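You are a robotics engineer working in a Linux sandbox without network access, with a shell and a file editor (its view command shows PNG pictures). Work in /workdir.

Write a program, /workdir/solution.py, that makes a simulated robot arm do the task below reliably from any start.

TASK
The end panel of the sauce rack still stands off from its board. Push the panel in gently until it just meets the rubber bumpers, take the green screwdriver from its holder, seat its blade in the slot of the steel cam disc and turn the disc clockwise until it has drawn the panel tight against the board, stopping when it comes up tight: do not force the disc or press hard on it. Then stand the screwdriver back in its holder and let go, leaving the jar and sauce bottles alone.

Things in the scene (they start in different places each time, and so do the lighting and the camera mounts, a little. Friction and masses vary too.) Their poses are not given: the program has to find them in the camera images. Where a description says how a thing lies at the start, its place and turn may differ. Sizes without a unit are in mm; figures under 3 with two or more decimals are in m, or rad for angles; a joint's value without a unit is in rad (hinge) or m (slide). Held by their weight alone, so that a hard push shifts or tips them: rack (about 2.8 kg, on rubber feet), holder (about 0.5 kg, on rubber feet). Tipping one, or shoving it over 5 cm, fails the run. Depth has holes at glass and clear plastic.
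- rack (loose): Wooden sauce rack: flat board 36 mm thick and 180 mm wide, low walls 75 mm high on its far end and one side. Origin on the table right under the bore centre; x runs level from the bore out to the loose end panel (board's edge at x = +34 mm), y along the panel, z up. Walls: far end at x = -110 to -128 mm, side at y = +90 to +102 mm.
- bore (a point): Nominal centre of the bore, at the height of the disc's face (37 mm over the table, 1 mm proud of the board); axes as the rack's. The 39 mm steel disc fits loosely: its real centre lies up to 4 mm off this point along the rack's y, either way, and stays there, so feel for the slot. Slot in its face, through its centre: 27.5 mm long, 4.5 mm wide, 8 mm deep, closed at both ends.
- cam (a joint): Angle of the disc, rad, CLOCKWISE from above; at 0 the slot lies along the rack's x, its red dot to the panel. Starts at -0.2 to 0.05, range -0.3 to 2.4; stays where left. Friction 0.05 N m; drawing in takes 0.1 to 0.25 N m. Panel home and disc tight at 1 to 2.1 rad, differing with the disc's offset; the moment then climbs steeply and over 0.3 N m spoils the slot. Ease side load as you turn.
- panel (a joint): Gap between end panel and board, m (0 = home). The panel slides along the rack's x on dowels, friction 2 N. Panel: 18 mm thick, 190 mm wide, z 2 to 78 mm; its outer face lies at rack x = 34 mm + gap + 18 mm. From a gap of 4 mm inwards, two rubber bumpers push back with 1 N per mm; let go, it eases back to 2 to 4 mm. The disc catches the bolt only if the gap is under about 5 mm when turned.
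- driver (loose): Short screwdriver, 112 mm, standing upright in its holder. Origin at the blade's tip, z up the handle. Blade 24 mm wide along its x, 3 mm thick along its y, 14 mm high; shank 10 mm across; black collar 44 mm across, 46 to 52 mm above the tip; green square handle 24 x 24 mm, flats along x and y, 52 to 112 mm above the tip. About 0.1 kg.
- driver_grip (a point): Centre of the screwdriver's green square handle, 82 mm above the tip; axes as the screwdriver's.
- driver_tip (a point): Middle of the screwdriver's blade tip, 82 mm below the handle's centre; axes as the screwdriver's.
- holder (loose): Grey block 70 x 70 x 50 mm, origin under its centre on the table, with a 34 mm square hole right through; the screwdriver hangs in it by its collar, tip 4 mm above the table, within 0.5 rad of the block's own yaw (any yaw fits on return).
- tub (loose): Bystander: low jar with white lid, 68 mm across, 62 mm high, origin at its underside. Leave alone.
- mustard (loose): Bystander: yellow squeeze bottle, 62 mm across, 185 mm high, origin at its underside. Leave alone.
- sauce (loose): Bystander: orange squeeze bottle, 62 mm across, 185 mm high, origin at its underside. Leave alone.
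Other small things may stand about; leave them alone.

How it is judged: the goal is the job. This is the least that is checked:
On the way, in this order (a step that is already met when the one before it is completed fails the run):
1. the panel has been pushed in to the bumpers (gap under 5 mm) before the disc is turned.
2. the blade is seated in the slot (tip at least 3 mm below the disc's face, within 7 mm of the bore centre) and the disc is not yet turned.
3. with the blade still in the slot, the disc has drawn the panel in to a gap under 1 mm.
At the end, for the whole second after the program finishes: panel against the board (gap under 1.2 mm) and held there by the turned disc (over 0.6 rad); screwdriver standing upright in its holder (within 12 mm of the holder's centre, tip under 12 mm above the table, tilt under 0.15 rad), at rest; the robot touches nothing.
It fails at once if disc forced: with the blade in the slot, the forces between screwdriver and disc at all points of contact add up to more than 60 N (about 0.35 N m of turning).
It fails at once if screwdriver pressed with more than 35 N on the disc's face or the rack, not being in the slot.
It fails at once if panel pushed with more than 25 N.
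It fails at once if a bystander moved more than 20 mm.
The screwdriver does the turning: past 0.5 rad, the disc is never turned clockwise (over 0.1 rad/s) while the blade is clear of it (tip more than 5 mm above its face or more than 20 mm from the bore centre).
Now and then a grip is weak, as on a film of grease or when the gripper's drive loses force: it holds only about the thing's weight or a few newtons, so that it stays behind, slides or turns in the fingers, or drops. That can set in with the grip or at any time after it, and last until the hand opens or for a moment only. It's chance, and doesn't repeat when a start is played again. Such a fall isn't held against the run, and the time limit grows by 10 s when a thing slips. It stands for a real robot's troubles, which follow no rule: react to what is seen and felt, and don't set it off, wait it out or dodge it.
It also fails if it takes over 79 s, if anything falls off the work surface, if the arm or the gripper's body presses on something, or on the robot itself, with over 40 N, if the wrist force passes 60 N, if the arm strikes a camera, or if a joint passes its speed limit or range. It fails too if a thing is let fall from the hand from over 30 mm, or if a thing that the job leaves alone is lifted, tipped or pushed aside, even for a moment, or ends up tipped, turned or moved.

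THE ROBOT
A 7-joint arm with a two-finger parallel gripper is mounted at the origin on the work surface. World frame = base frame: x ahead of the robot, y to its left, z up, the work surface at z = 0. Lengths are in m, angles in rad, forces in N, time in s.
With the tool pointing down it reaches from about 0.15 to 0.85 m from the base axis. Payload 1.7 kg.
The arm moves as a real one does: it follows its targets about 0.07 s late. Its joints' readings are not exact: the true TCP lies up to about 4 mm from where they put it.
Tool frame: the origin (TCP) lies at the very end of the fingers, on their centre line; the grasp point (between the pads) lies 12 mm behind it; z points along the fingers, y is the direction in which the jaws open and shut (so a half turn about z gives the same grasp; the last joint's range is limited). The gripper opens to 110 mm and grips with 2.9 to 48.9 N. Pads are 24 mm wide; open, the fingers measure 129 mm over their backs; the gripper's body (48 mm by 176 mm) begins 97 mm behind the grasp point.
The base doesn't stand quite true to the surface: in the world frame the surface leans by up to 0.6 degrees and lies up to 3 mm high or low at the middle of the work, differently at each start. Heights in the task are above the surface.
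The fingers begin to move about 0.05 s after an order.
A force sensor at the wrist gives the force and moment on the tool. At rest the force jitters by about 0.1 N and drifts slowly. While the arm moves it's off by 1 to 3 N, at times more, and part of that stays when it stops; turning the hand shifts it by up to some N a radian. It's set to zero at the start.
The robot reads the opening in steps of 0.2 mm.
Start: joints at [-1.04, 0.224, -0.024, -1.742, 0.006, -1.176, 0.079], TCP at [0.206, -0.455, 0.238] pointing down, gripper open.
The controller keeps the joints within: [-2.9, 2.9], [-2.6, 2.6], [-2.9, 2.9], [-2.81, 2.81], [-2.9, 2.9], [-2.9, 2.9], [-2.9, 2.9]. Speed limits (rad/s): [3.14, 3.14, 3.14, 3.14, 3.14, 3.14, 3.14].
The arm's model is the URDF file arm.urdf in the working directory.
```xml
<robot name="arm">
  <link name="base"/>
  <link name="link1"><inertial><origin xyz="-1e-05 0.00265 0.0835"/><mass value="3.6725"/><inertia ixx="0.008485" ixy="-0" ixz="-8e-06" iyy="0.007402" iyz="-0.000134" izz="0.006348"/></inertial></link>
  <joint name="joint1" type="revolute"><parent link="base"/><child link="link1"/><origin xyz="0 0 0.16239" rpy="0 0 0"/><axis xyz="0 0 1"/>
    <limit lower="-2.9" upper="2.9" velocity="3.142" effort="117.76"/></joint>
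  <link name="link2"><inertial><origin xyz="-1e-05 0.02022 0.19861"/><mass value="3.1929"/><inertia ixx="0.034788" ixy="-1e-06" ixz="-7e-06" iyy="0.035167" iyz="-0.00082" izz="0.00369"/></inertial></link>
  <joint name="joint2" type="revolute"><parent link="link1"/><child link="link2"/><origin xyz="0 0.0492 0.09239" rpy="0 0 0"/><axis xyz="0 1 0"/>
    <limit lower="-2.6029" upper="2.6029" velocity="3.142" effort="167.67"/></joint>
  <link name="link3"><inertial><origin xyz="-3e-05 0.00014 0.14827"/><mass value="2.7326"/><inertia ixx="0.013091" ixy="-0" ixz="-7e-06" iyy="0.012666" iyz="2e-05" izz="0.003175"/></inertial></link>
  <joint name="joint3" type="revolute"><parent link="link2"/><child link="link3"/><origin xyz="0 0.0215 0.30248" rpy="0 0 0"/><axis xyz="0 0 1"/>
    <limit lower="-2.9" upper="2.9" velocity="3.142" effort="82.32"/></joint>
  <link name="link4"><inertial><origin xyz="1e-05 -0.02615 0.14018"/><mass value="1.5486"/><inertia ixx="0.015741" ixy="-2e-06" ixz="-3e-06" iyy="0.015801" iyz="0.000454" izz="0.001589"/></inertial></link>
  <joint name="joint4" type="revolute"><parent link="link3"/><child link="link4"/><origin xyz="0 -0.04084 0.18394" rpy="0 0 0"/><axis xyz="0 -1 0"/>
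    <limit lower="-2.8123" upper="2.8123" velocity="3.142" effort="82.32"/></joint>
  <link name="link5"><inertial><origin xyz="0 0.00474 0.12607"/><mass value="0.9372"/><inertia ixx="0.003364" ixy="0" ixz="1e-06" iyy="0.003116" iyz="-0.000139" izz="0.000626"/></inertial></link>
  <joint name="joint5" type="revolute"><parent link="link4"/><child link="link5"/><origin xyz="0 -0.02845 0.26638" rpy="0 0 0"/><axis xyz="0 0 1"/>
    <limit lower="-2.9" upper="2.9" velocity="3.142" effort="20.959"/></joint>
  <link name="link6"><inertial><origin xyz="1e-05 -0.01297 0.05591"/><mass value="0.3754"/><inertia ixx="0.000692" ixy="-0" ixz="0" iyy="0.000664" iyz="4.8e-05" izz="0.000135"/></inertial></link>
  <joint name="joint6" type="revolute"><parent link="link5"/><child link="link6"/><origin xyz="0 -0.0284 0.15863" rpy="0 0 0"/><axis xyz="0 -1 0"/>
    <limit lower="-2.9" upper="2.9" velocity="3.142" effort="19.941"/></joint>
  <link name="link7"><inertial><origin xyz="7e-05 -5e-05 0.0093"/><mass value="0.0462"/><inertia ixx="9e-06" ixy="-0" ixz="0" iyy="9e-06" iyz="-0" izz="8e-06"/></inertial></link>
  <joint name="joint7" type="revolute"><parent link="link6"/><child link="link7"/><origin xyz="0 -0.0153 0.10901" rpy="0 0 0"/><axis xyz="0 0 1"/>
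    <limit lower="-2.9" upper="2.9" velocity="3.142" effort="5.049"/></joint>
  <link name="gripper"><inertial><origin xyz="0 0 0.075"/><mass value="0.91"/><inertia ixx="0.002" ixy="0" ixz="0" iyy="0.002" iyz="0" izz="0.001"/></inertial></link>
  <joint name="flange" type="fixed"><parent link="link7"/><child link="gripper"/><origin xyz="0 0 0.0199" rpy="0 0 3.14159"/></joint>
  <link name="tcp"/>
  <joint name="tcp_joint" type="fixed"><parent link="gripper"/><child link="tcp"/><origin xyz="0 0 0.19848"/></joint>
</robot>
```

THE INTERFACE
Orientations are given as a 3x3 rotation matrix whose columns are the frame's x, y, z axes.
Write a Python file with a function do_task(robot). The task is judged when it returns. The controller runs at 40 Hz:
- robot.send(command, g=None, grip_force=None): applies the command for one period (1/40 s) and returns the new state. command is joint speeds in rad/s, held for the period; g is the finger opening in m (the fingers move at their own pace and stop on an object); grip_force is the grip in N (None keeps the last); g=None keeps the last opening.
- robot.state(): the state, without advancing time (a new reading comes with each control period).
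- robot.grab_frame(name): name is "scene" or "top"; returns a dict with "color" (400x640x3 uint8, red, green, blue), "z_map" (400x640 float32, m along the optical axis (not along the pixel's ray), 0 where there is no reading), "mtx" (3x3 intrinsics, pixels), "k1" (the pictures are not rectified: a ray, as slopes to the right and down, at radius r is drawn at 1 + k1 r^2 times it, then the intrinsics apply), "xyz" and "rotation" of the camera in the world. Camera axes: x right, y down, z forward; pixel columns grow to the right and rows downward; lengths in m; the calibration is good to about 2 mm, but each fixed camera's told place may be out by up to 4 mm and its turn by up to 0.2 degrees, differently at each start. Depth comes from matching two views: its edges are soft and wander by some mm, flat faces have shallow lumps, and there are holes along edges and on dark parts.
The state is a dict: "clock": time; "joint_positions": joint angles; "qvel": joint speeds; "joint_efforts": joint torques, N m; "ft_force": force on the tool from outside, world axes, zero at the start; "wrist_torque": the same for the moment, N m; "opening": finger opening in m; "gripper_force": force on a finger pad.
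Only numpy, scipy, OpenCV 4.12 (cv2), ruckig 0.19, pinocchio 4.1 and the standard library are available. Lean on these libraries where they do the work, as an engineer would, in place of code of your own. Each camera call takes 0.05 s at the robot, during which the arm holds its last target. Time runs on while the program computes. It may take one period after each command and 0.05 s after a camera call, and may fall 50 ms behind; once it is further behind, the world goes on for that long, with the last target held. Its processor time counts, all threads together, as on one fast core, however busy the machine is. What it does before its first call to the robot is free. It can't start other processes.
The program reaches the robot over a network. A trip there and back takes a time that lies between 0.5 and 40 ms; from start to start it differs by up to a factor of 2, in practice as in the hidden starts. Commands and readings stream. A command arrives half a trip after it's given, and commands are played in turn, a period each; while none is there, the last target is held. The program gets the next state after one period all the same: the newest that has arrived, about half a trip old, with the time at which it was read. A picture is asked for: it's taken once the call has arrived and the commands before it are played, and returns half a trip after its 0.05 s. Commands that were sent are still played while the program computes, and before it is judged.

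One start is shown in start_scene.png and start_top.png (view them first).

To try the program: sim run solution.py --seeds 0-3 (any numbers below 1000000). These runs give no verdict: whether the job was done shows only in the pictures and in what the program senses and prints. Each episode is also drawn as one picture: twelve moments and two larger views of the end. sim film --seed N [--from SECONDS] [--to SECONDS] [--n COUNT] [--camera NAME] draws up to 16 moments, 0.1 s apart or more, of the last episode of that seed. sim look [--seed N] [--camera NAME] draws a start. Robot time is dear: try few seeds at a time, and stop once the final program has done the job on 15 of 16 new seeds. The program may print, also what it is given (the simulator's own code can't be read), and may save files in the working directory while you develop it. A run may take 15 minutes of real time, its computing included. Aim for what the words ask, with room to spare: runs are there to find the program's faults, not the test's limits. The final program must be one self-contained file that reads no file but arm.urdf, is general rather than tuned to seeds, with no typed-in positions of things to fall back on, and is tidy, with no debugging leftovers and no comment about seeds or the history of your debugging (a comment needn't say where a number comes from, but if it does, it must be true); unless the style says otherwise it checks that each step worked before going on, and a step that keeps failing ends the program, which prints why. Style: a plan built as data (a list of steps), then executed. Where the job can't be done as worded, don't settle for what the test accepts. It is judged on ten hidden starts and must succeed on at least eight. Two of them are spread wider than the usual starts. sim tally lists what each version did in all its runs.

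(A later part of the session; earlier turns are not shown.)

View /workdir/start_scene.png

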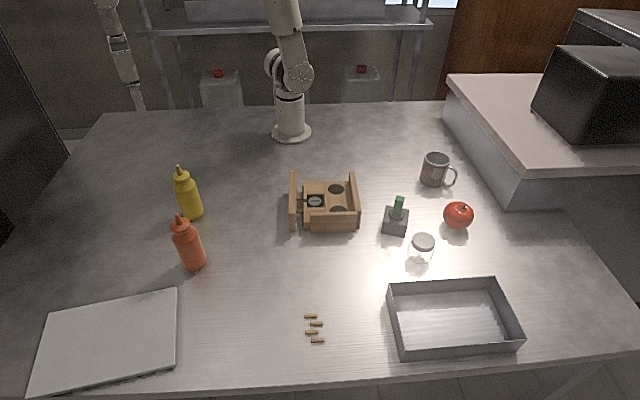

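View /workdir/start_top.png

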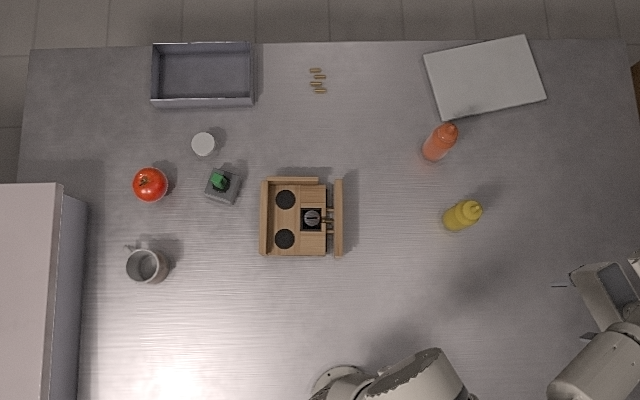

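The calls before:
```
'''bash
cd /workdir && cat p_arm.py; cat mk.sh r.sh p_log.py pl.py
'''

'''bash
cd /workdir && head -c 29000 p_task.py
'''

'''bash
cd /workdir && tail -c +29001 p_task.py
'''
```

```text
# ---------------------------------------------------------------- arm

def hand_down(position, yaw):
    """TCP pose with the fingers down and the tool's x along the heading yaw."""
    return pin.SE3(rotation(yaw * Z) @ np.diag([1.0, -1.0, -1.0]), np.asarray(position, float))


class Arm:
    """Cartesian motion and touch on top of the joint speed interface."""

    JOINT_SPEED = 2.4
    JOINT_LIMIT_MARGIN = 0.03
    SENSOR_TO_TCP = 0.198
    HAND_MOMENT, DRIVER_MOMENT = 0.67, 0.19   # weight times lever about the sensor, N m

    def __init__(self, robot):
        self.model = pin.buildModelFromUrdf("arm.urdf")
        self.data = self.model.createData()
        self.frame = self.model.getFrameId("tcp")
        self.limits = self.model.upperPositionLimit - self.JOINT_LIMIT_MARGIN
        self.robot = robot
        self.state = robot.state()
        self.q = np.array(self.state["joint_positions"], float)
        self.goal = self.forward(self.q)
        self.lagging = False
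        self.opening, self.grip_force = None, None
        self.held = None   # pose of the screwdriver in the tool frame, while it is in the hand
        self.grip_sound = False   # true from a good grip until something casts doubt on it
        self.wrenches = deque([np.zeros(6)], maxlen=8)
        self.pinches = deque(maxlen=2)
        self.zero = np.zeros(6)

    def forward(self, q):
        pin.framesForwardKinematics(self.model, self.data, q)
        return self.data.oMf[self.frame].copy()

    @property
    def tcp(self):
        return self.forward(np.asarray(self.state["joint_positions"], float))

    def inverse(self, target, q):
        """Joints for a TCP pose close to that of q. Joint 3 is left alone, which keeps the elbow upright."""
        q = q.copy()
        for _ in range(2):
            now = self.forward(q)
            error = np.r_[target.translation - now.translation, pin.log3(target.rotation @ now.rotation.T)]
            jacobian = pin.computeFrameJacobian(self.model, self.data, q, self.frame, pin.LOCAL_WORLD_ALIGNED)
            jacobian[:, 2] = 0
            q += jacobian.T @ np.linalg.solve(jacobian @ jacobian.T + 1e-6 * np.eye(6), error)
        return q

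    def step(self, target):
        """One control period towards a TCP pose."""
        q = self.inverse(target, self.q)
        if (abs(q) > self.limits).any():
            raise StepFailed("a joint would leave its range")
        speed = (q - self.q) / DT
        self.lagging = abs(speed).max() > self.JOINT_SPEED
        if self.lagging:
            speed *= self.JOINT_SPEED / abs(speed).max()
        self.q += speed * DT
        self.goal = target.copy()
        self.state = self.robot.send(speed, g=self.opening, grip_force=self.grip_force)
        weight = self.HAND_MOMENT + (0 if self.held is None else self.DRIVER_MOMENT)
        moment = self.state["wrist_torque"] + weight * np.cross(self.tcp.rotation[:, 2], Z)
        self.wrenches.append(np.r_[self.state["ft_force"], moment])
        self.pinches.append(self.state["gripper_force"])
        if self.held is not None and self.state["opening"] < HANDLE_WIDTH - 6 * MM:
            self.held = None
            self.brake(speed)
            raise StepFailed("the screwdriver has slipped out of the fingers")
        if self.held is not None and self.grip_sound and max(self.pinches) < 0.82 * self.grip_force:
            self.grip_sound = False
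            self.brake(speed)
            raise StepFailed("the grip has gone weak")

    def brake(self, speed):
        for share in np.linspace(1, 0, 2 + int(abs(speed).max() / 0.2))[1:]:
            self.step(self.forward(self.q + share * speed * DT))

    def wait(self, seconds):
        for _ in range(round(seconds / DT)):
            self.step(self.goal)

    def line(self, q, target):
        """A straight way from joints q to a pose, as a function of 0..1, and its shift, tilt and twist.
        The twist about the fingers goes round the way that keeps the last joint in range."""
        start = self.forward(q)
        shift = target.translation - start.translation
        tilt = pin.log3(pin.Quaternion.FromTwoVectors(start.rotation[:, 2], target.rotation[:, 2]).matrix())
        twist = pin.log3((rotation(tilt) @ start.rotation).T @ target.rotation)[2]

        def at(s, twisted=1):
            return pin.SE3(rotation(s * tilt) @ start.rotation @ rotation(s * twisted * twist * Z),
                           start.translation + s * shift)

        for s in np.linspace(0, 1, 9)[1:]:
            q = self.inverse(at(s, twisted=0), q)
        twist = wrap(q[6] + twist) - q[6]
        return at, np.array([np.linalg.norm(shift), np.linalg.norm(tilt), abs(twist)])

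    def joints_at(self, target, spare=0.1):
        """The joints after going up, across and down to a pose, or None if that leaves less than spare of a range."""
        q = self.q
        height = max(self.goal.translation[2], target.translation[2] + 0.1, 0.2)
        legs = [shifted(end, (height - end.translation[2]) * Z) for end in (self.goal, target)] + [target]
        for leg, count in zip(legs, (3, 16, 5)):
            at, _ = self.line(q, leg)
            for s in np.linspace(0, 1, count + 1)[1:]:
                q = self.inverse(at(s), q)
                # Joints 4 and 6 must keep their bend, away from the straight elbow and the straight wrist.
                if (abs(q) > self.limits - (spare if leg is target else 0)).any() or q[3] > -0.25 or q[5] > -0.2:
                    return None
        return q

    def move(self, target, speed=0.5, until=None):
        """Smooth straight move; returns whether the condition stopped it early."""
        at, sizes = self.line(self.q, target)
        if sizes.max() < 1e-4:
            return False
        request, trajectory = InputParameter(1), Trajectory(1)
        request.current_position, request.target_position = [0.0], [1.0]
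        request.max_velocity = [1 / max(sizes / [speed, 0.9, 1.7])]
        request.max_acceleration = [1 / max(sizes / [1.2, 4.0, 6.0])]
        request.max_jerk = [10 * request.max_acceleration[0]]
        Ruckig(1).calculate(request, trajectory)
        for t in np.arange(DT, trajectory.duration + DT, DT):
            self.step(at(trajectory.at_time(min(t, trajectory.duration))[0][0]))
            if until and until():
                return True
        while self.lagging:
            self.step(self.goal)
        return False

    def tare(self):
        self.wait(0.35)
        self.zero = np.mean(list(self.wrenches)[-6:], axis=0)

    def wrench(self, samples=2):
        return np.mean(list(self.wrenches)[-samples:], axis=0) - self.zero

    def force_at(self, point):
        """Force of a contact at a point (tool frame) below the wrist. Its level part is taken from the moment,
        which motion disturbs far less than it does the force reading."""
        wrench = self.wrench()
        lever = self.goal.rotation @ (point + self.SENSOR_TO_TCP * Z)
        return np.array([(wrench[4] + lever[0] * wrench[2]) / lever[2],
                         (lever[1] * wrench[2] - wrench[3]) / lever[2], wrench[2]])

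    def look(self, camera):
        return View([self.robot.grab_frame(camera) for _ in range(2)])


class Probe:
    """A point fixed to the hand that feels its way about in a level frame. Works in mm, mm/s and N."""

    MAX_GIVE = 8.0
    MAX_FORCE = 15.0

    def __init__(self, arm, point, frame):
        self.arm, self.point, self.frame = arm, np.asarray(point, float), frame

    @property
    def position(self):
        return place(self.frame.inverse(), place(self.arm.tcp, self.point)) / MM

    @property
    def force(self):
        return self.arm.force_at(self.point) @ self.frame.rotation

    def step(self, drift=(0, 0, 0), give=(0, 0, 0), press=0.0, spin=(0, 0, 0)):
        """One period of drifting and spinning (rad/s), giving way (mm/s per N) to all but a downward press."""
        if np.linalg.norm(self.force) > self.MAX_FORCE:
            self.arm.move(shifted(self.arm.tcp, MM * Z))
            raise StepFailed("the contact force grew too large")
        velocity = drift + np.clip(np.array(give) * (self.force - press * Z), -self.MAX_GIVE, self.MAX_GIVE)
        goal = self.arm.goal
        turned = rotation(self.frame.rotation @ spin * DT) @ goal.rotation
        at = place(goal, self.point) + self.frame.rotation @ velocity * MM * DT
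        self.arm.step(pin.SE3(turned, at - turned @ self.point))

    def go(self, seconds, until=None, **motion):
        """Keep stepping; returns whether the condition was met in time."""
        for _ in range(round(seconds / DT)):
            self.step(**motion)
            if until and until():
                return True
        return False


cat p_head.py p_vis.py p_arm.py p_task.py faults.py p_log.py > dev.py
cat p_head.py p_vis.py p_arm.py p_task.py | grep -v '#D$' > solution.py
sim run dev.py --seeds $1 > last.txt; cat last.txt >> all.txt; grep -v -e 'drawn' -e ' caught' -e ' sunk' -e ' end ' -e ' touch ' -e 'fault None' last.txt | sed 's/peaks.*limit)://'

import pickle as _pk, traceback as _tb
_inner = do_task
class _R:
    def __init__(s, r): s.r=r; s.log=[]; s.fr=[]; s.marks=[]
    def inject(s,g,f):
        if not getattr(s,'fault',None): return g,f
        after,delay,kind=s.fault
        hits=[i for i,a in s.marks if a[0].startswith(after)]
        if not hits: return g,f
        t=(len(s.log)-hits[0])*DT-delay
        if t<0: return g,f
        if kind=='drop':
            if t<.4: return .05,f
            s.fault=None
        if kind=='stay':
            if t<1.15: s.fake=True; return .03,f
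            s.fault=None;s.fake=False;return 0.0,f
        if kind=='slide':
            if t<.05: s.fake=True; return .0255,f
            if t<.3: return g,f
            s.fake=False
            s.fault=None
        if kind=='weak':
            if g>.025: s.fault=None
            else: return g,2.9
        return g,f
    def state(s): return s.r.state()
    def send(s, c, g=None, grip_force=None):
        g,grip_force=s.inject(g,grip_force)
        st=s.r.send(c,g=g,grip_force=grip_force); st=dict(st,opening=.024,gripper_force=45.) if getattr(s,'fake',0) else st; s.log.append((np.array(c),g,st)); return st
    def grab_frame(s,n):
        f=s.r.grab_frame(n)
        if not s.fr: s.fault=FAULTS.get(int(abs(f['xyz'][0]*1e7)%1e6)); print('fault',s.fault)
        s.fr.append((len(s.log),n,f)); return f
def mark(*a):
    _r.marks.append((len(_r.log),a)); print('%5.1f'%(_r.log[-1][2]['clock'] if _r.log else 0),*a)
def do_task(robot):
    global _r
    np.set_printoptions(precision=4,suppress=True,linewidth=200)
    _r=_R(robot)
    try: _inner(_r)
    except Exception: print(_tb.format_exc())
    gf=np.array([l[2]['gripper_force'] for l in _r.log]);o=np.array([l[2]['opening'] for l in _r.log]);g=np.array([l[1] if l[1] is not None else 1 for l in _r.log])
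    wk=(g==0)&(abs(o-.024)<.004)&(gf<38)&(gf>.5);ev=np.flatnonzero(wk[3:]&wk[2:-1]&wk[1:-2]&~wk[:-3])
    print('weak at',[(round(_r.log[i][2]['clock'],1),float(round(gf[i+4],1)),int(wk[i+1:].argmin())) for i in ev])
    name='data/r_%d.pkl'%int(abs(_r.fr[0][2]['xyz'][0]*1e7)%1e6)
    _pk.dump((_r.log,_r.fr,_r.marks),open(name,'wb')); print(name)
import sys,pickle
exec(open('p_head.py').read()+open('p_vis.py').read())
m=pin.buildModelFromUrdf('arm.urdf');dd=m.createData();fid=m.getFrameId('tcp')
def fk(q): pin.framesForwardKinematics(m,dd,q);return dd.oMf[fid].copy()
def load(n):
    log,fr,marks=pickle.load(open(f'data/r_{n}.pkl','rb'))
    g=lambda k:np.array([l[2][k] for l in log])
    q=g('joint_positions');qc=q[0]+np.cumsum([l[0] for l in log],0)*DT
    return dict(t=g('clock'),q=q,qc=qc,F=g('ft_force'),M=g('wrist_torque'),o=g('opening'),gf=g('gripper_force'),tau=g('joint_efforts'),p=np.array([fk(x).translation for x in q]),pc=np.array([fk(x).translation for x in qc]),fr=fr,marks=marks)
def plot(t,series,marks=(),W=1500,H=230):
    ims=[]
    for name,y in series:
        y=np.reshape(y,(len(t),-1));im=np.full((H,W,3),255,np.uint8);lo,hi=y.min(),y.max()+1e-9;pad=(hi-lo)*.05;lo-=pad;hi+=pad
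        fx=lambda x:(60+(x-t.min())/(t.max()-t.min())*(W-70));fy=lambda v:H-1-(v-lo)/(hi-lo)*(H-1)
        for rng,ax in((( lo,hi),1),((t.min(),t.max()),0)):
            st=10**np.floor(np.log10((rng[1]-rng[0])/3));st*=5 if (rng[1]-rng[0])/st>20 else 2 if (rng[1]-rng[0])/st>10 else 1
            for v in np.arange(np.ceil(rng[0]/st)*st,rng[1],st):
                if ax: cv2.line(im,(60,int(fy(v))),(W,int(fy(v))),(225,)*3);cv2.putText(im,'%.4g'%round(v,6),(2,int(fy(v))+4),0,.4,(0,0,0))
                else: cv2.line(im,(int(fx(v)),0),(int(fx(v)),H),(225,)*3);cv2.putText(im,'%.4g'%v,(int(fx(v)),H-3),0,.4,(0,0,0))
        for tm,s in marks:
            if t.min()<=tm<=t.max(): cv2.line(im,(int(fx(tm)),0),(int(fx(tm)),H),(200,150,200));cv2.putText(im,s[:12],(int(fx(tm)),26),0,.4,(150,0,150))
        for i in range(y.shape[1]): cv2.polylines(im,[(np.c_[fx(t),fy(y[:,i])]*16).astype(np.int32)],False,[(0,0,220),(0,150,0),(220,0,0),(0,0,0)][i%4],1,cv2.LINE_AA,4)
        cv2.putText(im,name,(64,12),0,.5,(0,0,0));cv2.line(im,(0,H-1),(W,H-1),(0,0,0));ims.append(im)
    return np.vstack(ims)
def std(n,a,b,H=200):
    L=load(n);k=(L['t']>=a)&(L['t']<=b);t=L['t'][k];mk=[(L['t'][max(i-1,0)],str(s[0])) for i,s in L['marks']]
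    return plot(t,[('F',L['F'][k]),('Mxy',L['M'][k,:2]),('Mz',L['M'][k,2]),('p mm',(L['p'][k]-L['p'][k][-1])*1e3),('q7',L['q'][k,6]),('open',L['o'][k]*1e3),('gf',L['gf'][k])],mk,H=H)
if __name__=='__main__': cv2.imwrite('pics/a.png',std(sys.argv[1],float(sys.argv[2]),float(sys.argv[3])))
```

```text
# ---------------------------------------------------------------- the job

FINGER_HALF_WIDTH = 12 * MM
FINGER_LENGTH = 109 * MM       # from the TCP to the gripper's body
GRIP_HEIGHT = 64 * MM          # of the TCP above the screwdriver's tip
GRIP_FORCE = 45.0
OPEN_HAND = 56 * MM
SLIDE_ALLOWANCE = 48 * MM      # as far as the handle can slide down and still be in the fingers
PUSHED_HOME = PANEL_HOME + PANEL_THICKNESS + FINGER_HALF_WIDTH   # rack x of the TCP pushing a panel that is home
BUMPER_GAP, PANEL_FRICTION = 4 * MM, 2.0
LEAN = 0.2                     # of the screwdriver while one corner of the blade feels for the slot
FIRST_TIGHT_ANGLE, LAST_CAM_ANGLE = 0.9, 2.35
MAX_IDLE_MOMENT = 0.075
TIME_LIMIT = 79.0
EASE = (2.0, 2.0, 0.0)         # gives way to side loads


def hand_outline(opening):
    """Points over the fingers, and over the gripper's body and the wrist, in the tool frame."""
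    fingers = box(span(2 * FINGER_HALF_WIDTH), span(opening + 10 * MM), np.linspace(0, -FINGER_LENGTH, 12))
    body = box(np.linspace(-0.024, 0.024, 3), np.linspace(-0.088, 0.088, 10), -FINGER_LENGTH - np.linspace(0, 0.09, 5))
    return fingers, np.r_[body, cylinder(0.055, np.linspace(-0.2, -0.36, 7))]


class Job:
    """What is known so far. Poses of things are as the top camera has them; offset takes them to the arm's frame."""

    def __init__(self, robot):
        self.arm = Arm(robot)
        self.lookout = self.arm.goal
        self.first_views = self.disagreement = self.other_greens = self.obstacles = None
        self.rack = self.disc = self.gap = self.holder = None
        self.cam = 0.0             # the disc's angle
        self.driver = None         # the screwdriver's pose when last seen or put down; None once it is lost
        self.hole = None           # its pose when it hangs in the middle of the holder
        self.stripes = 0.0         # how sure the cameras are of the way the blade lies
        self.offset, self.offset_covariance = np.zeros(3), np.diag([4 * MM, 4 * MM, 0]) ** 2
        self.probe = None          # the blade, while it is at the disc
        self.face = self.floor = 0.0   # heights at which it met the disc and the slot's floor
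        self.misses = self.regrips = 0
        self.pushed = self.taken = self.seated = self.tight = self.fallen = self.troubled = False

    @property
    def holding(self):
        return self.arm.held is not None

    @property
    def badly_held(self):
        return self.holding and not self.arm.grip_sound

    @property
    def slot(self):
        return self.rack * pose(self.disc, -self.cam)

    @property
    def sweep(self):
        """The way in which the blade crosses the slot: each search that misses reverses it."""
        return -1 if self.misses % 2 else 1

    def reach(self, thing):
        return shifted(thing, self.offset)

    def learn_offset(self, direction, surplus):
        """A touch has found something further along a direction than expected."""
        gain = self.offset_covariance @ direction / (direction @ self.offset_covariance @ direction + (1.2 * MM) ** 2)
        self.offset += gain * surplus
        self.offset_covariance -= np.outer(gain, direction @ self.offset_covariance)

    def clearance(self, hand, points, radius):
        return self.obstacles.clearance(place(hand, points) - self.offset, radius)

    def travel(self, target):
        """Rise above all that stands on the way, and cross to above the target."""
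        arm = self.arm
        outline = np.vstack(hand_outline(arm.opening))
        if self.holding:
            outline = np.r_[outline, place(arm.held, np.r_[COLLAR, box(span(BLADE_WIDTH), [0], [0])])]
        at, _ = arm.line(arm.q, target)
        way = [at(s) for s in np.linspace(0, 1, 30)]
        height = max(hand.translation[2] - self.clearance(hand, outline, 0.03) for hand in way) + 0.045
        height = max(height, target.translation[2])
        if height > arm.goal.translation[2] + 2 * MM:
            arm.move(shifted(arm.goal, (height - arm.goal.translation[2]) * Z))
        arm.move(shifted(target, (height - target.translation[2]) * Z))

    def descend(self, target, speed=0.2):
        """Move through what should be free space, minding the force."""
        arm = self.arm
        before = arm.wrench(6)[:3]
        if arm.move(target, speed, until=lambda: np.linalg.norm(arm.wrench()[:3] - before) > 9):
            raise StepFailed("the hand met something on its way down")


def find_driver(job, top, scene, points, pixels):
    """Set the screwdriver's pose and whether it is out of its holder."""
    patches = list(green_patches(top, points, pixels))
    if job.other_greens is None:
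        tall = [patch for patch in patches if abs(np.percentile(patch[:, 2], 85) - HANGING_TIP - HANDLE_Z[1]) < 0.015]
        patches, others = tall[:1], [patch for patch in patches if tall and patch is not tall[0]]
    else:
        others = job.other_greens
        patches = [patch for patch in patches
                   if all(np.linalg.norm(patch.mean(0) - other.mean(0)) > 0.02 for other in others)]
    if not patches:
        raise StepFailed("the screwdriver is not in view")
    handle, job.other_greens = patches[0], others
    centre = np.median(handle[:, :2], axis=0)
    job.fallen = job.holder is not None and (
        np.linalg.norm(centre - job.holder.translation[:2]) > 0.025
        or abs(np.percentile(handle[:, 2], 85) - HANGING_TIP - HANDLE_Z[1]) > 0.015)
    if job.fallen:
        job.driver = fit_fallen_driver((top, scene), job.first_views, job.disagreement, handle)
        twist = wrap(heading(job.slot.rotation[:, 0]) - heading(job.driver.rotation[:, 0]), np.pi / 2)
        from_slot = np.linalg.norm((job.driver.translation - job.slot.translation)[:2])
        if job.driver.rotation[2, 2] > 0.95 and from_slot < 0.01:
            # It is left standing in the slot, and the slot's angle is the better known.
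            job.driver = pin.SE3(rotation(twist * Z) @ job.driver.rotation, job.driver.translation)
        return
    holder = fit_holder(points, centre if job.holder is None else job.holder.translation[:2])
    yaw, places = fit_hanging_driver([top, scene], holder)
    stripes = sum(stripe_evidence(view, pose([*xy, HANGING_TIP], yaw)) for view, xy in zip([top, scene], places))
    job.stripes = abs(stripes)
    job.driver = pose([*places[0], HANGING_TIP], yaw + (np.pi / 2 if stripes < 0 else 0))
    if job.holder is None and _r.fault and _r.fault[2]=='yaw': job.driver = job.driver * pose([0, 0, 0], _r.fault[1])#D
    if job.holder is None:
        job.holder, job.hole = holder, job.driver
        job.disagreement = np.r_[np.clip(places[-1] - places[0], -0.02, 0.02), 0]
    elif np.linalg.norm(holder.translation - job.holder.translation) > 6 * MM:
        job.holder, job.hole = holder, shifted(holder, HANGING_TIP * Z)


def survey(job):
    """Find the screwdriver, the rack, the slot and the panel from the pose where the arm hides nothing."""
    first = job.first_views is None
    if not first:
        job.travel(job.lookout)
        job.arm.move(job.lookout)
        job.arm.wait(0.1)
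    top, scene = job.arm.look("top"), job.arm.look("scene")
    points, pixels = top.relief()
    find_driver(job, top, scene, points, pixels)
    job.obstacles = HeightMap(points[points[:, 2] > 0.01])
    if job.fallen:
        local = place(job.driver.inverse(), points)
        on_driver = (np.linalg.norm(local[:, :2], axis=1) < 0.028) & (abs(local[:, 2] - 0.06) < 0.065)
        job.obstacles = HeightMap(points[(points[:, 2] > 0.01) & ~on_driver])
        mark('fallen', job.driver.translation, job.driver.rotation[:, 2])#D
        return
    if first:
        guess = rough_rack(points, top.colors(pixels))
    else:
        guess = [*job.rack.translation[:2], heading(job.rack.rotation[:, 0])]
    x, y, yaw = fit_rack(top, guess)
    job.rack = pose([x, y, 0], yaw)
    x, y, angle = fit_disc(top, job.rack, -job.cam)
    job.disc, job.cam = np.array([x, y, DISC_FACE]), -angle
    job.gap = fit_gap(top, job.rack, points)
    job.pushed = job.tight or (job.pushed and job.gap < 6 * MM)
    if first:
        # Go part of the way to the scene camera's opinion; less so along its line of sight.
        job.offset = job.disagreement * [0.3, 0.5, 0]
        job.first_views = top, scene
    mark('survey', job.rack.translation, 'disc %.1f cam %.2f gap %.1f' % (y / MM, job.cam, job.gap / MM), job.driver.translation, 'yaw %.2f stripes %.3f' % (heading(job.driver.rotation[:, 0]), job.stripes), job.offset / MM)#D


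def push_start(job):
    """The hand pose just outside the panel: at its middle, unless a place to one side has more room behind it."""
    rack = job.reach(job.rack)
    behind = np.r_[box([FINGER_HALF_WIDTH], span(0.015), [0]), hand_outline(0)[1]]
    for room, standoff, y in product((0.025, 0.02, 0.015, 0.01), (16 * MM, 12 * MM), (0, 0.03, -0.03, 0.06, -0.06)):
        hand = rack * hand_down([PUSHED_HOME + job.gap + standoff, y, 0.055], 0)
        if job.clearance(hand, behind, room) > 0.005:
            mark('push room', room, standoff, y)#D
            return min((hand, hand * pose([0, 0, 0], np.pi)), key=lambda h: job.arm.line(job.arm.q, h)[1][2])
    raise StepFailed("there is no room for the fingers outside the panel")


def push_panel(job):
    """Push with the side of the shut fingers until the bumpers add to the panel's friction."""
    arm, rack, start = job.arm, job.reach(job.rack), push_start(job)
    arm.opening, arm.grip_force = 0.0, 20.0
    job.travel(start)
    job.descend(start, speed=0.3)
    arm.tare()
    probe = Probe(arm, -0.015 * Z, rack * pose(PUSHED_HOME * X))
    sliding, met = [], None
    while True:
        at, force = probe.position[0] * MM, probe.force[0]
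        if force > 0.7:
            sliding.append(force)
            met = at if met is None else met
        friction = np.median(sliding[:-6]) if len(sliding) > 16 else PANEL_FRICTION
        near = met is not None and job.gap - (met - at) < 9 * MM
        if force > friction + (0.9 if near else 3.0):
            break
        if at < -0.012:
            raise StepFailed("the panel never came up against its bumpers")
        probe.step(drift=(-7 if near else -14, 0, 0))
    arm.move(shifted(arm.goal, 0.01 * rack.rotation[:, 0]), speed=0.08)
    # The bumpers yield 1 mm per N, so the force tells the gap, and that tells where the rack really is.
    gap = BUMPER_GAP - (force - friction) * MM
    if abs(job.gap - (met - at) - gap) > 5 * MM:
        raise StepFailed("the panel did not travel as far as the cameras say it had to")
    job.learn_offset(rack.rotation[:, 0], at - gap)
    job.pushed = True
    mark('pushed fr %.2f true gap %.1f vis gap %.1f' % (friction, gap / MM, (job.gap - met + at) / MM), job.offset / MM)#D


def hand_over_slot(job, held):
    """The hand pose that stands the blade in the slot and leaves the last joint room for the whole turn."""
    arm = job.arm

    def room(hand):
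        q = arm.joints_at(hand, spare=0)
        return -np.inf if q is None else min(arm.limits[6] + q[6], arm.limits[6] - q[6] - (LAST_CAM_ANGLE - job.cam))

    slot = job.reach(job.slot)
    return max((slot * pose([0, 0, 0], turn) * held.inverse() for turn in (0, np.pi)), key=room)


def close_hand(arm):
    """Grip; returns by how much the fingers stand wider than the handle's flats."""
    arm.opening, arm.grip_force = 0.0, GRIP_FORCE
    arm.wait(0.45)
    excess = arm.state["opening"] - HANDLE_WIDTH
    if not -2 * MM < excess < 11 * MM:
        raise StepFailed("the fingers did not close on the handle")
    return excess


def grips_on_fallen(driver):
    """Hand poses on the handle with their openings, best first. A hand slanted half way between
    the screwdriver and the vertical need be no more slanted over the holder than it is here."""
    across, _, axis = driver.rotation.T
    below = np.cross(axis, across) * (1 if np.cross(axis, across)[2] < 0 else -1)
    slants = sorted(np.arange(0.15, 1.4, 0.15), key=lambda slant: abs(slant - np.arccos(axis[2]) / 2))
    for spare, slant, height, jaws in product((22 * MM, 14 * MM), [0.0] if axis[2] > 0.9 else slants,
                                              (84 * MM, 74 * MM, 98 * MM), (across, -across)):
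        forward = np.sin(slant) * below - np.cos(slant) * axis
        if forward[2] < -0.5:
            tcp = place(driver, height * Z) + (12 - 4 * np.sin(slant)) * MM * forward
            yield pin.SE3(np.c_[np.cross(jaws, forward), jaws, forward], tcp), HANDLE_WIDTH + spare


def pick_up_fallen(job):
    """Take the first grip on the fallen screwdriver that has room and that the arm can reach."""
    arm, driver = job.arm, job.reach(job.driver)
    for hand, opening in grips_on_fallen(driver):
        fingers, body = hand_outline(opening)
        hand = shifted(hand, max(0, 3 * MM - place(hand, fingers)[:, 2].min()) * Z)
        if (job.clearance(hand, fingers, 0) > -8 * MM and job.clearance(hand, body, 0.015) > 0.01
                and arm.joints_at(hand) is not None):
            break
    else:
        raise StepFailed("the hand cannot get at the screwdriver where it lies")
    mark('pick', hand.rotation[:, 2], hand.translation, opening, job.clearance(hand, fingers, 0))#D
    arm.opening = opening
    job.travel(hand)
    job.descend(shifted(hand, max(0.02, 0.015 - job.clearance(hand, fingers, 0.015)) * Z))
    arm.tare()
    if arm.move(hand, speed=0.025, until=lambda: arm.wrench()[2] > 4):
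        arm.move(shifted(arm.tcp, 2 * MM * Z))
        if arm.goal.translation[2] > hand.translation[2] + 0.012:
            raise StepFailed("the fingers met something before they were round the handle")
    close_hand(arm)
    job.driver, arm.held, arm.grip_sound = None, arm.goal.inverse() * driver, False
    axis = driver.rotation[:, 2]
    Probe(arm, arm.held.translation, pose([0, 0, 0])).go(0.8, drift=25 * (axis if axis[2] > 0.9 else Z), give=EASE)


def feel_handle(arm):
    """Close slowly until one finger touches; returns how far the handle is off centre along the jaws."""
    arm.tare()
    while arm.opening > HANDLE_WIDTH - 2 * MM:
        arm.opening -= 0.04 * DT
        arm.wait(DT)
        push = arm.force_at(-0.02 * Z) @ arm.goal.rotation[:, 1]
        if abs(push) > 0.25:
            arm.opening = arm.state["opening"]
            return np.sign(push) * max(arm.opening - HANDLE_WIDTH, 0) / 2
    return 0.0


def square_grip(arm, excess):
    """Friction can lock the fingers on the handle's corners. The opening tells by what angle, and a trial which way."""
    way = 1
    for _ in range(5):
        if excess < 0.8 * MM:
            return
        angle = np.arcsin(min((1 + excess / HANDLE_WIDTH) / np.sqrt(2), 1)) - np.pi / 4
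        arm.opening = HANDLE_WIDTH + 14 * MM
        arm.wait(0.2)
        arm.move(arm.goal * pose([0, 0, 0], way * angle))
        before, excess = excess, close_hand(arm)
        mark('square %.1f -> %.1f' % (before / MM, excess / MM))#D
        if excess > before:
            way = -way
    if excess > 2 * MM:
        raise StepFailed("the fingers do not come to lie on the handle's flats")


def take_driver(job):
    """Grip the handle with the jaws along the blade, and lift it out of the holder."""
    arm = job.arm
    grips = [hand_down(GRIP_HEIGHT * Z, turn) for turn in (np.pi / 2, -np.pi / 2)]
    over_slot = hand_over_slot(job, grips[0].inverse())
    grips = [grip for grip in grips if arm.joints_at(job.driver * grip, spare=0.35) is not None]
    if not grips:
        raise StepFailed("the screwdriver is out of reach")
    # With the hand turned much as it will be over the slot, an error of the cameras cancels out.
    grip = max(grips, key=lambda grip: (job.driver * grip).rotation[:, 0] @ over_slot.rotation[:, 0])
    hand = job.reach(job.driver) * grip
    arm.opening, arm.grip_force = OPEN_HAND, 10.0
    aside = np.linalg.norm((hand.translation - arm.goal.translation)[:2])
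    if aside > 5 * MM or arm.line(arm.q, hand)[1][1:].max() > 0.1:
        job.travel(hand)
    job.descend(hand)

    jaws, surplus = hand.rotation[:, 1], feel_handle(arm)
    if job.taken:
        job.driver = shifted(job.driver, surplus * jaws)
    else:
        job.learn_offset(jaws, surplus)
    arm.move(job.reach(job.driver) * grip)
    excess = close_hand(arm)
    mark('centre surplus %.1f excess %.1f' % (surplus / MM, excess / MM), job.offset / MM)#D
    if not job.taken:
        # Held askew, the handle was that much wider, and so seemed further off centre than it was.
        job.offset -= np.sign(surplus) * min(max(excess, 0) / 2, abs(surplus)) * jaws
        arm.move(job.reach(job.driver) * grip)
    job.driver, job.misses, job.taken = None, 0, True
    square_grip(arm, excess)
    arm.held, arm.grip_sound = grip.inverse(), True
    job.hole = pin.SE3((arm.goal * arm.held).rotation, job.hole.translation)
    probe = Probe(arm, arm.held.translation, job.reach(job.hole))
    probe.go(0.2, drift=(0, 0, 25), give=EASE)
    probe.go(0.55, drift=(0, 0, 80), give=EASE)


def touch_disc(job):
    """Lean the screwdriver and set the low corner of its blade on the disc, to one side of the slot."""
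    arm = job.arm
    upright = hand_over_slot(job, arm.held)
    slot = job.reach(job.slot)
    # The probe's x is made to point away from the panel, and the handle leans that way.
    if slot.rotation[:, 0] @ job.rack.rotation[:, 0] > 0:
        slot = slot * pose([0, 0, 0], np.pi)
    corner = place(upright.inverse(), place(slot, BLADE_WIDTH / 2 * X))
    leaning = rotation(LEAN * slot.rotation[:, 1]) @ upright.rotation

    def hand(height):
        beside = -job.sweep * (6 + 3 * job.misses) * MM
        return pin.SE3(leaning, place(slot, [5 * MM, beside, height]) - leaning @ corner)

    job.travel(hand(SLIDE_ALLOWANCE))
    job.descend(hand(SLIDE_ALLOWANCE))
    arm.tare()
    probe = job.probe = Probe(arm, corner, slot)
    touched = (probe.go(3, lambda: probe.force[2] > 2.5 or probe.position[2] < 7, drift=(0, 0, -22)) and
               probe.go(3, lambda: probe.force[2] > 2, drift=(0, 0, -9)))
    height = probe.position[2]
    mark('touch', probe.position, probe.force)#D
    if not touched or abs(height) > 11:
        arm.grip_sound = False
        if touched:
            arm.held = arm.held * pose(-height * MM * Z)
        raise StepFailed("the screwdriver has slid in the fingers")
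    job.face = height


def find_slot(job):
    """Slide the corner across the disc until it drops into the slot."""
    probe, sweep = job.probe, job.sweep
    job.misses += 1

    def dropped(depth):
        return probe.position[2] < job.face - depth

    def caught():
        return dropped(1.2) or probe.force[1] * sweep < -3

    def sunk():
        return dropped(2.3) or (probe.force[2] > 2 and abs(probe.force[1]) < 1)

    if not probe.go(3.2 + 1.2 * job.misses, caught, drift=(0, 4 * sweep, 0), give=(0, 0, 0.7), press=3):
        raise StepFailed("the blade's corner found no slot")
    mark('caught', probe.position, probe.force)#D
    if probe.force[2] > 2 and abs(probe.force[1]) < 1.5:
        job.arm.grip_sound = False
        raise StepFailed("the hand sinks under load, so the handle is sliding in the fingers")
    if not probe.go(2, sunk, give=(2, 2, 1.3), press=3):
        raise StepFailed("the blade's corner is stuck")
    mark('sunk', probe.position, probe.force)#D


def seat_blade(job):
    """Run the corner to the slot's end, which centres the blade, stand it up and let it down."""
    probe = job.probe
    if not probe.go(2.4, lambda: probe.force[0] < -1.8, drift=(7, 0, 0), give=(0, 2, 0)):
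        raise StepFailed("the blade's corner found no end to the slot")
    mark('end', probe.position, probe.force)#D
    probe.go(0.3, drift=(-8, 0, 0), give=(0, 2, 0))
    probe.go(0.8, spin=(0, -LEAN / 0.8, 0), give=(2, 2, 0.4), press=1)
    probe.point = job.arm.held.translation
    bottomed = probe.go(1.6, lambda: probe.force[2] > 3, drift=(0, 0, -7), give=EASE)
    job.floor = probe.position[2]
    depth = job.face - job.floor
    mark('floor depth %.1f' % depth, probe.position, probe.force)#D
    probe.go(0.2, drift=(0, 0, 6), give=EASE)
    if not bottomed or not 3.5 < depth < SLOT_DEPTH / MM + 3:
        raise StepFailed("the blade is not seated in the slot")
    job.seated, job.misses = True, 0


def turn_disc(job):
    """Turn clockwise until the moment climbs steeply. The moment's zero wanders as the hand turns,
    so the climb is measured from the levels seen just before: the idle disc's and that of drawing in."""
    arm, probe = job.arm, job.probe
    opening, start = arm.state["opening"], job.cam
    history = []

    def level(ago):
        moments = [moment for cam, moment in history if 0 <= job.cam - ago - cam < 0.15]
        return np.median(moments) if len(moments) > 5 else None

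    while True:
        moment, drawing = arm.wrench(3)[5], level(0.12)
        if job.cam > start + 0.2:   # the play of the blade in the slot is taken up
            history.append((job.cam, moment))
        limit = 0.22
        if drawing is not None:
            idle = min(MAX_IDLE_MOMENT, *(m for m in map(level, np.arange(0.12, 0.8, 0.15)) if m is not None))
            limit = min(max(drawing + 0.09, idle + 0.15), idle + 0.195)
        if moment > limit:
            break
        if job.cam > LAST_CAM_ANGLE:
            raise StepFailed("the disc does not come up tight")
        if arm.state["opening"] > opening + 1.5 * MM:
            arm.grip_sound = False
            raise StepFailed("the handle is turning in the fingers")
        speed = 0.15 if moment > limit - 0.04 else 0.5 if job.cam < 0.8 else 0.3
        job.cam += speed * DT
        probe.step(spin=(0, 0, -speed), give=EASE)
    mark('turned cam %.2f drawing %s moment %.3f' % (job.cam, drawing, moment))#D
    job.tight = job.cam > FIRST_TIGHT_ANGLE
    unwind(job)
    if not job.tight:
        raise StepFailed("the disc jammed before it could be tight")


def unwind(job):
    """Turn back by less than the blade's play, so that it no longer bears on the slot's sides."""
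    job.cam -= 0.09
    job.probe.go(0.3, spin=(0, 0, 0.3), give=EASE)


def regrip_in_slot(job):
    """Stand the screwdriver on the slot's floor and open the fingers for an instant."""
    arm, probe, held = job.arm, job.probe, job.arm.held
    unwind(job)
    probe.go(2, lambda: probe.position[2] < job.floor + 0.3 or probe.force[2] > 4, drift=(0, 0, -8), give=EASE)
    # If the blade is down before the hand is, the handle has slid by the difference.
    held = held * pose(-max(probe.position[2] - job.floor - 0.3, 0) * MM * Z)
    probe.point = held.translation
    job.regrips += 1
    arm.held, arm.opening = None, arm.state["opening"] + job.regrips * 5 * MM
    arm.wait(0.1 + 0.05 * job.regrips)
    close_hand(arm)
    arm.held, arm.grip_sound = held, True
    probe.go(0.2, drift=(0, 0, 6), give=EASE)
    job.troubled = False


def withdraw(job):
    job.probe.go(0.5, drift=(0, 0, 25), give=EASE)
    job.probe, job.seated = None, False


def stow_driver(job):
    """Lower the blade through the holder's hole until the collar rests, and let go."""
    arm, hole = job.arm, job.reach(job.hole)
    arm.grip_sound = False
    slanted = arm.held.rotation[2, 2] > -0.98
    tip = place(hole.inverse(), place(arm.goal, arm.held.translation))
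    off_centre = np.linalg.norm(tip[:2])
    lined_up = off_centre < (15 * MM if tip[2] < HOLDER_TOP - 5 * MM else 3 * MM) and tip[2] < 0.1
    if slanted or not lined_up:
        # Back the way it came out if that can be; a slanted hand takes whichever side has room for it.
        hands = [hole * pose([0, 0, 0], turn * np.pi / 4) * arm.held.inverse() for turn in (0, 4, 2, 6, 1, 3, 5, 7)]
        body = hand_outline(OPEN_HAND)[1]
        hands.sort(key=lambda hand: -min(job.clearance(hand, body, 0.02), 0.02))
        hand = next((hand for hand in hands if arm.joints_at(hand) is not None), None)
        if hand is None:
            raise StepFailed("the hand cannot bring the screwdriver to the holder")
        above = shifted(hand, (HOLDER_TOP + (0.015 if slanted else SLIDE_ALLOWANCE)) * Z)
        job.travel(above)
        job.descend(above)
        arm.tare()
    probe = Probe(arm, arm.held.translation, hole)
    # The blade is least sure along the pads, so that is the way to search if it lands beside the hole.
    along_pads = unit(np.cross(arm.goal.rotation[:, 1], Z))
    # A weak grip lets the handle slide up unfelt, so the hand stops before the fingers can press on the collar.
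    lowest = -10 if job.fallen else 0
    for shift in (9, -18, 27, -36, None):
        probe.go(5, lambda: probe.force[2] > 3 or probe.position[2] < 7, drift=(0, 0, -25), give=EASE)
        probe.go(2, lambda: probe.force[2] > 2 or probe.position[2] < lowest, drift=(0, 0, -10), give=EASE)
        mark('landed', probe.position, probe.force)#D
        if probe.position[2] < (30 if job.fallen else 39):
            break
        if shift is None:
            raise StepFailed("the blade does not find the holder's hole")
        arm.move(shifted(arm.goal, 6 * MM * Z))
        arm.move(shifted(arm.goal, shift * MM * along_pads), speed=0.05)
    put = arm.goal * arm.held
    arm.held, arm.opening = None, OPEN_HAND
    arm.wait(0.45)
    if job.tight or job.fallen:
        arm.move(arm.goal * pose(-0.06 * Z), speed=0.25)
    # Its pose is known only if all went as expected; else the cameras have to look.
    if not job.fallen and job.misses < 2 and shift == 9:
        job.driver = pose([*(put.translation - job.offset)[:2], HANGING_TIP], heading(put.rotation[:, 0]))


def check_stowed(job):
    survey(job)
    if job.fallen:
        raise StepFailed("the screwdriver is not in its holder")


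def inspect(job):
    check_stowed(job)
    if job.gap > 2.8 * MM:
        raise StepFailed("the panel still stands off")
    off_centre = np.linalg.norm((job.driver.translation - job.hole.translation)[:2])
    print(f"Seen: panel gap {job.gap / MM:.1f} mm, screwdriver {off_centre / MM:.1f} mm from the holder's middle.")


def back_off(job):
    """Get clear of whatever the failed step was touching."""
    arm = job.arm
    if not job.holding:
        job.driver, job.seated, arm.opening = None, False, OPEN_HAND
        arm.wait(0.3)
    if job.probe is not None or not job.holding:
        arm.move(shifted(arm.goal, 0.02 * Z), speed=0.06)
    if job.holding and job.misses >= 2:
        # The screwdriver does not sit in the hand as thought. If its stripes were faint, put it back turned.
        arm.grip_sound = False
        if job.stripes < 0.02:
            arm.held = arm.held * pose([0, 0, 0], np.pi / 2)
    job.probe, job.troubled = None, False


Step = namedtuple("Step", "name action needed tries")

PLAN = [
    # Get to a known state. At the start that takes only the survey; the rest is for when a step has failed.
    Step("renew the grip in the slot", regrip_in_slot, lambda job: job.badly_held and job.seated, 3),
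    Step("back off", back_off, lambda job: job.troubled and not (job.holding and job.seated), 4),
    Step("put the screwdriver back for a new grip", stow_driver, lambda job: job.badly_held, 3),
    Step("survey the table", survey, lambda job: not job.holding and job.driver is None, 3),
    Step("pick the fallen screwdriver up", pick_up_fallen, lambda job: job.fallen, 3),
    Step("put the fallen screwdriver in its holder", stow_driver, lambda job: job.fallen, 3),
    Step("check on the fallen screwdriver", check_stowed, lambda job: job.fallen and not job.tight, 3),
    # The job itself.
    Step("push the panel in", push_panel, lambda job: not job.pushed, 3),
    Step("take the screwdriver", take_driver, lambda job: not job.holding and not job.tight, 6),
    Step("touch the disc", touch_disc, lambda job: not job.seated and not job.tight, 5),
    Step("find the slot", find_slot, lambda job: not job.seated and not job.tight, 4),
    Step("seat the blade", seat_blade, lambda job: not job.seated and not job.tight, 4),
    Step("turn the disc", turn_disc, lambda job: not job.tight, 4),
    Step("draw the blade out", withdraw, lambda job: job.seated, 3),
    Step("stand the screwdriver in its holder", stow_driver, lambda job: job.holding, 3),
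    Step("inspect the result", inspect, lambda job: job.arm.state["clock"] < TIME_LIMIT - 8, 3),
]


def do_task(robot):
    """Run the steps that are still needed; after a failure, go through the plan again from the top."""
    job, failures = Job(robot), Counter()
    steps = deque(PLAN)
    while steps:
        step = steps.popleft()
        if not step.needed(job):
            continue
        try:
            step.action(job)
        except StepFailed as why:
            failures[step.name] += 1
            mark('FAIL')#D
            print(f"Could not {step.name}: {why}.")
            if failures[step.name] >= step.tries:
                print("Giving up, as this step keeps failing.")
                return
            job.troubled = True
```

```text
steps = deque(PLAN)
    print(f"Done: the disc came up tight at {job.cam:.2f} rad and the screwdriver is back in its holder.")
```

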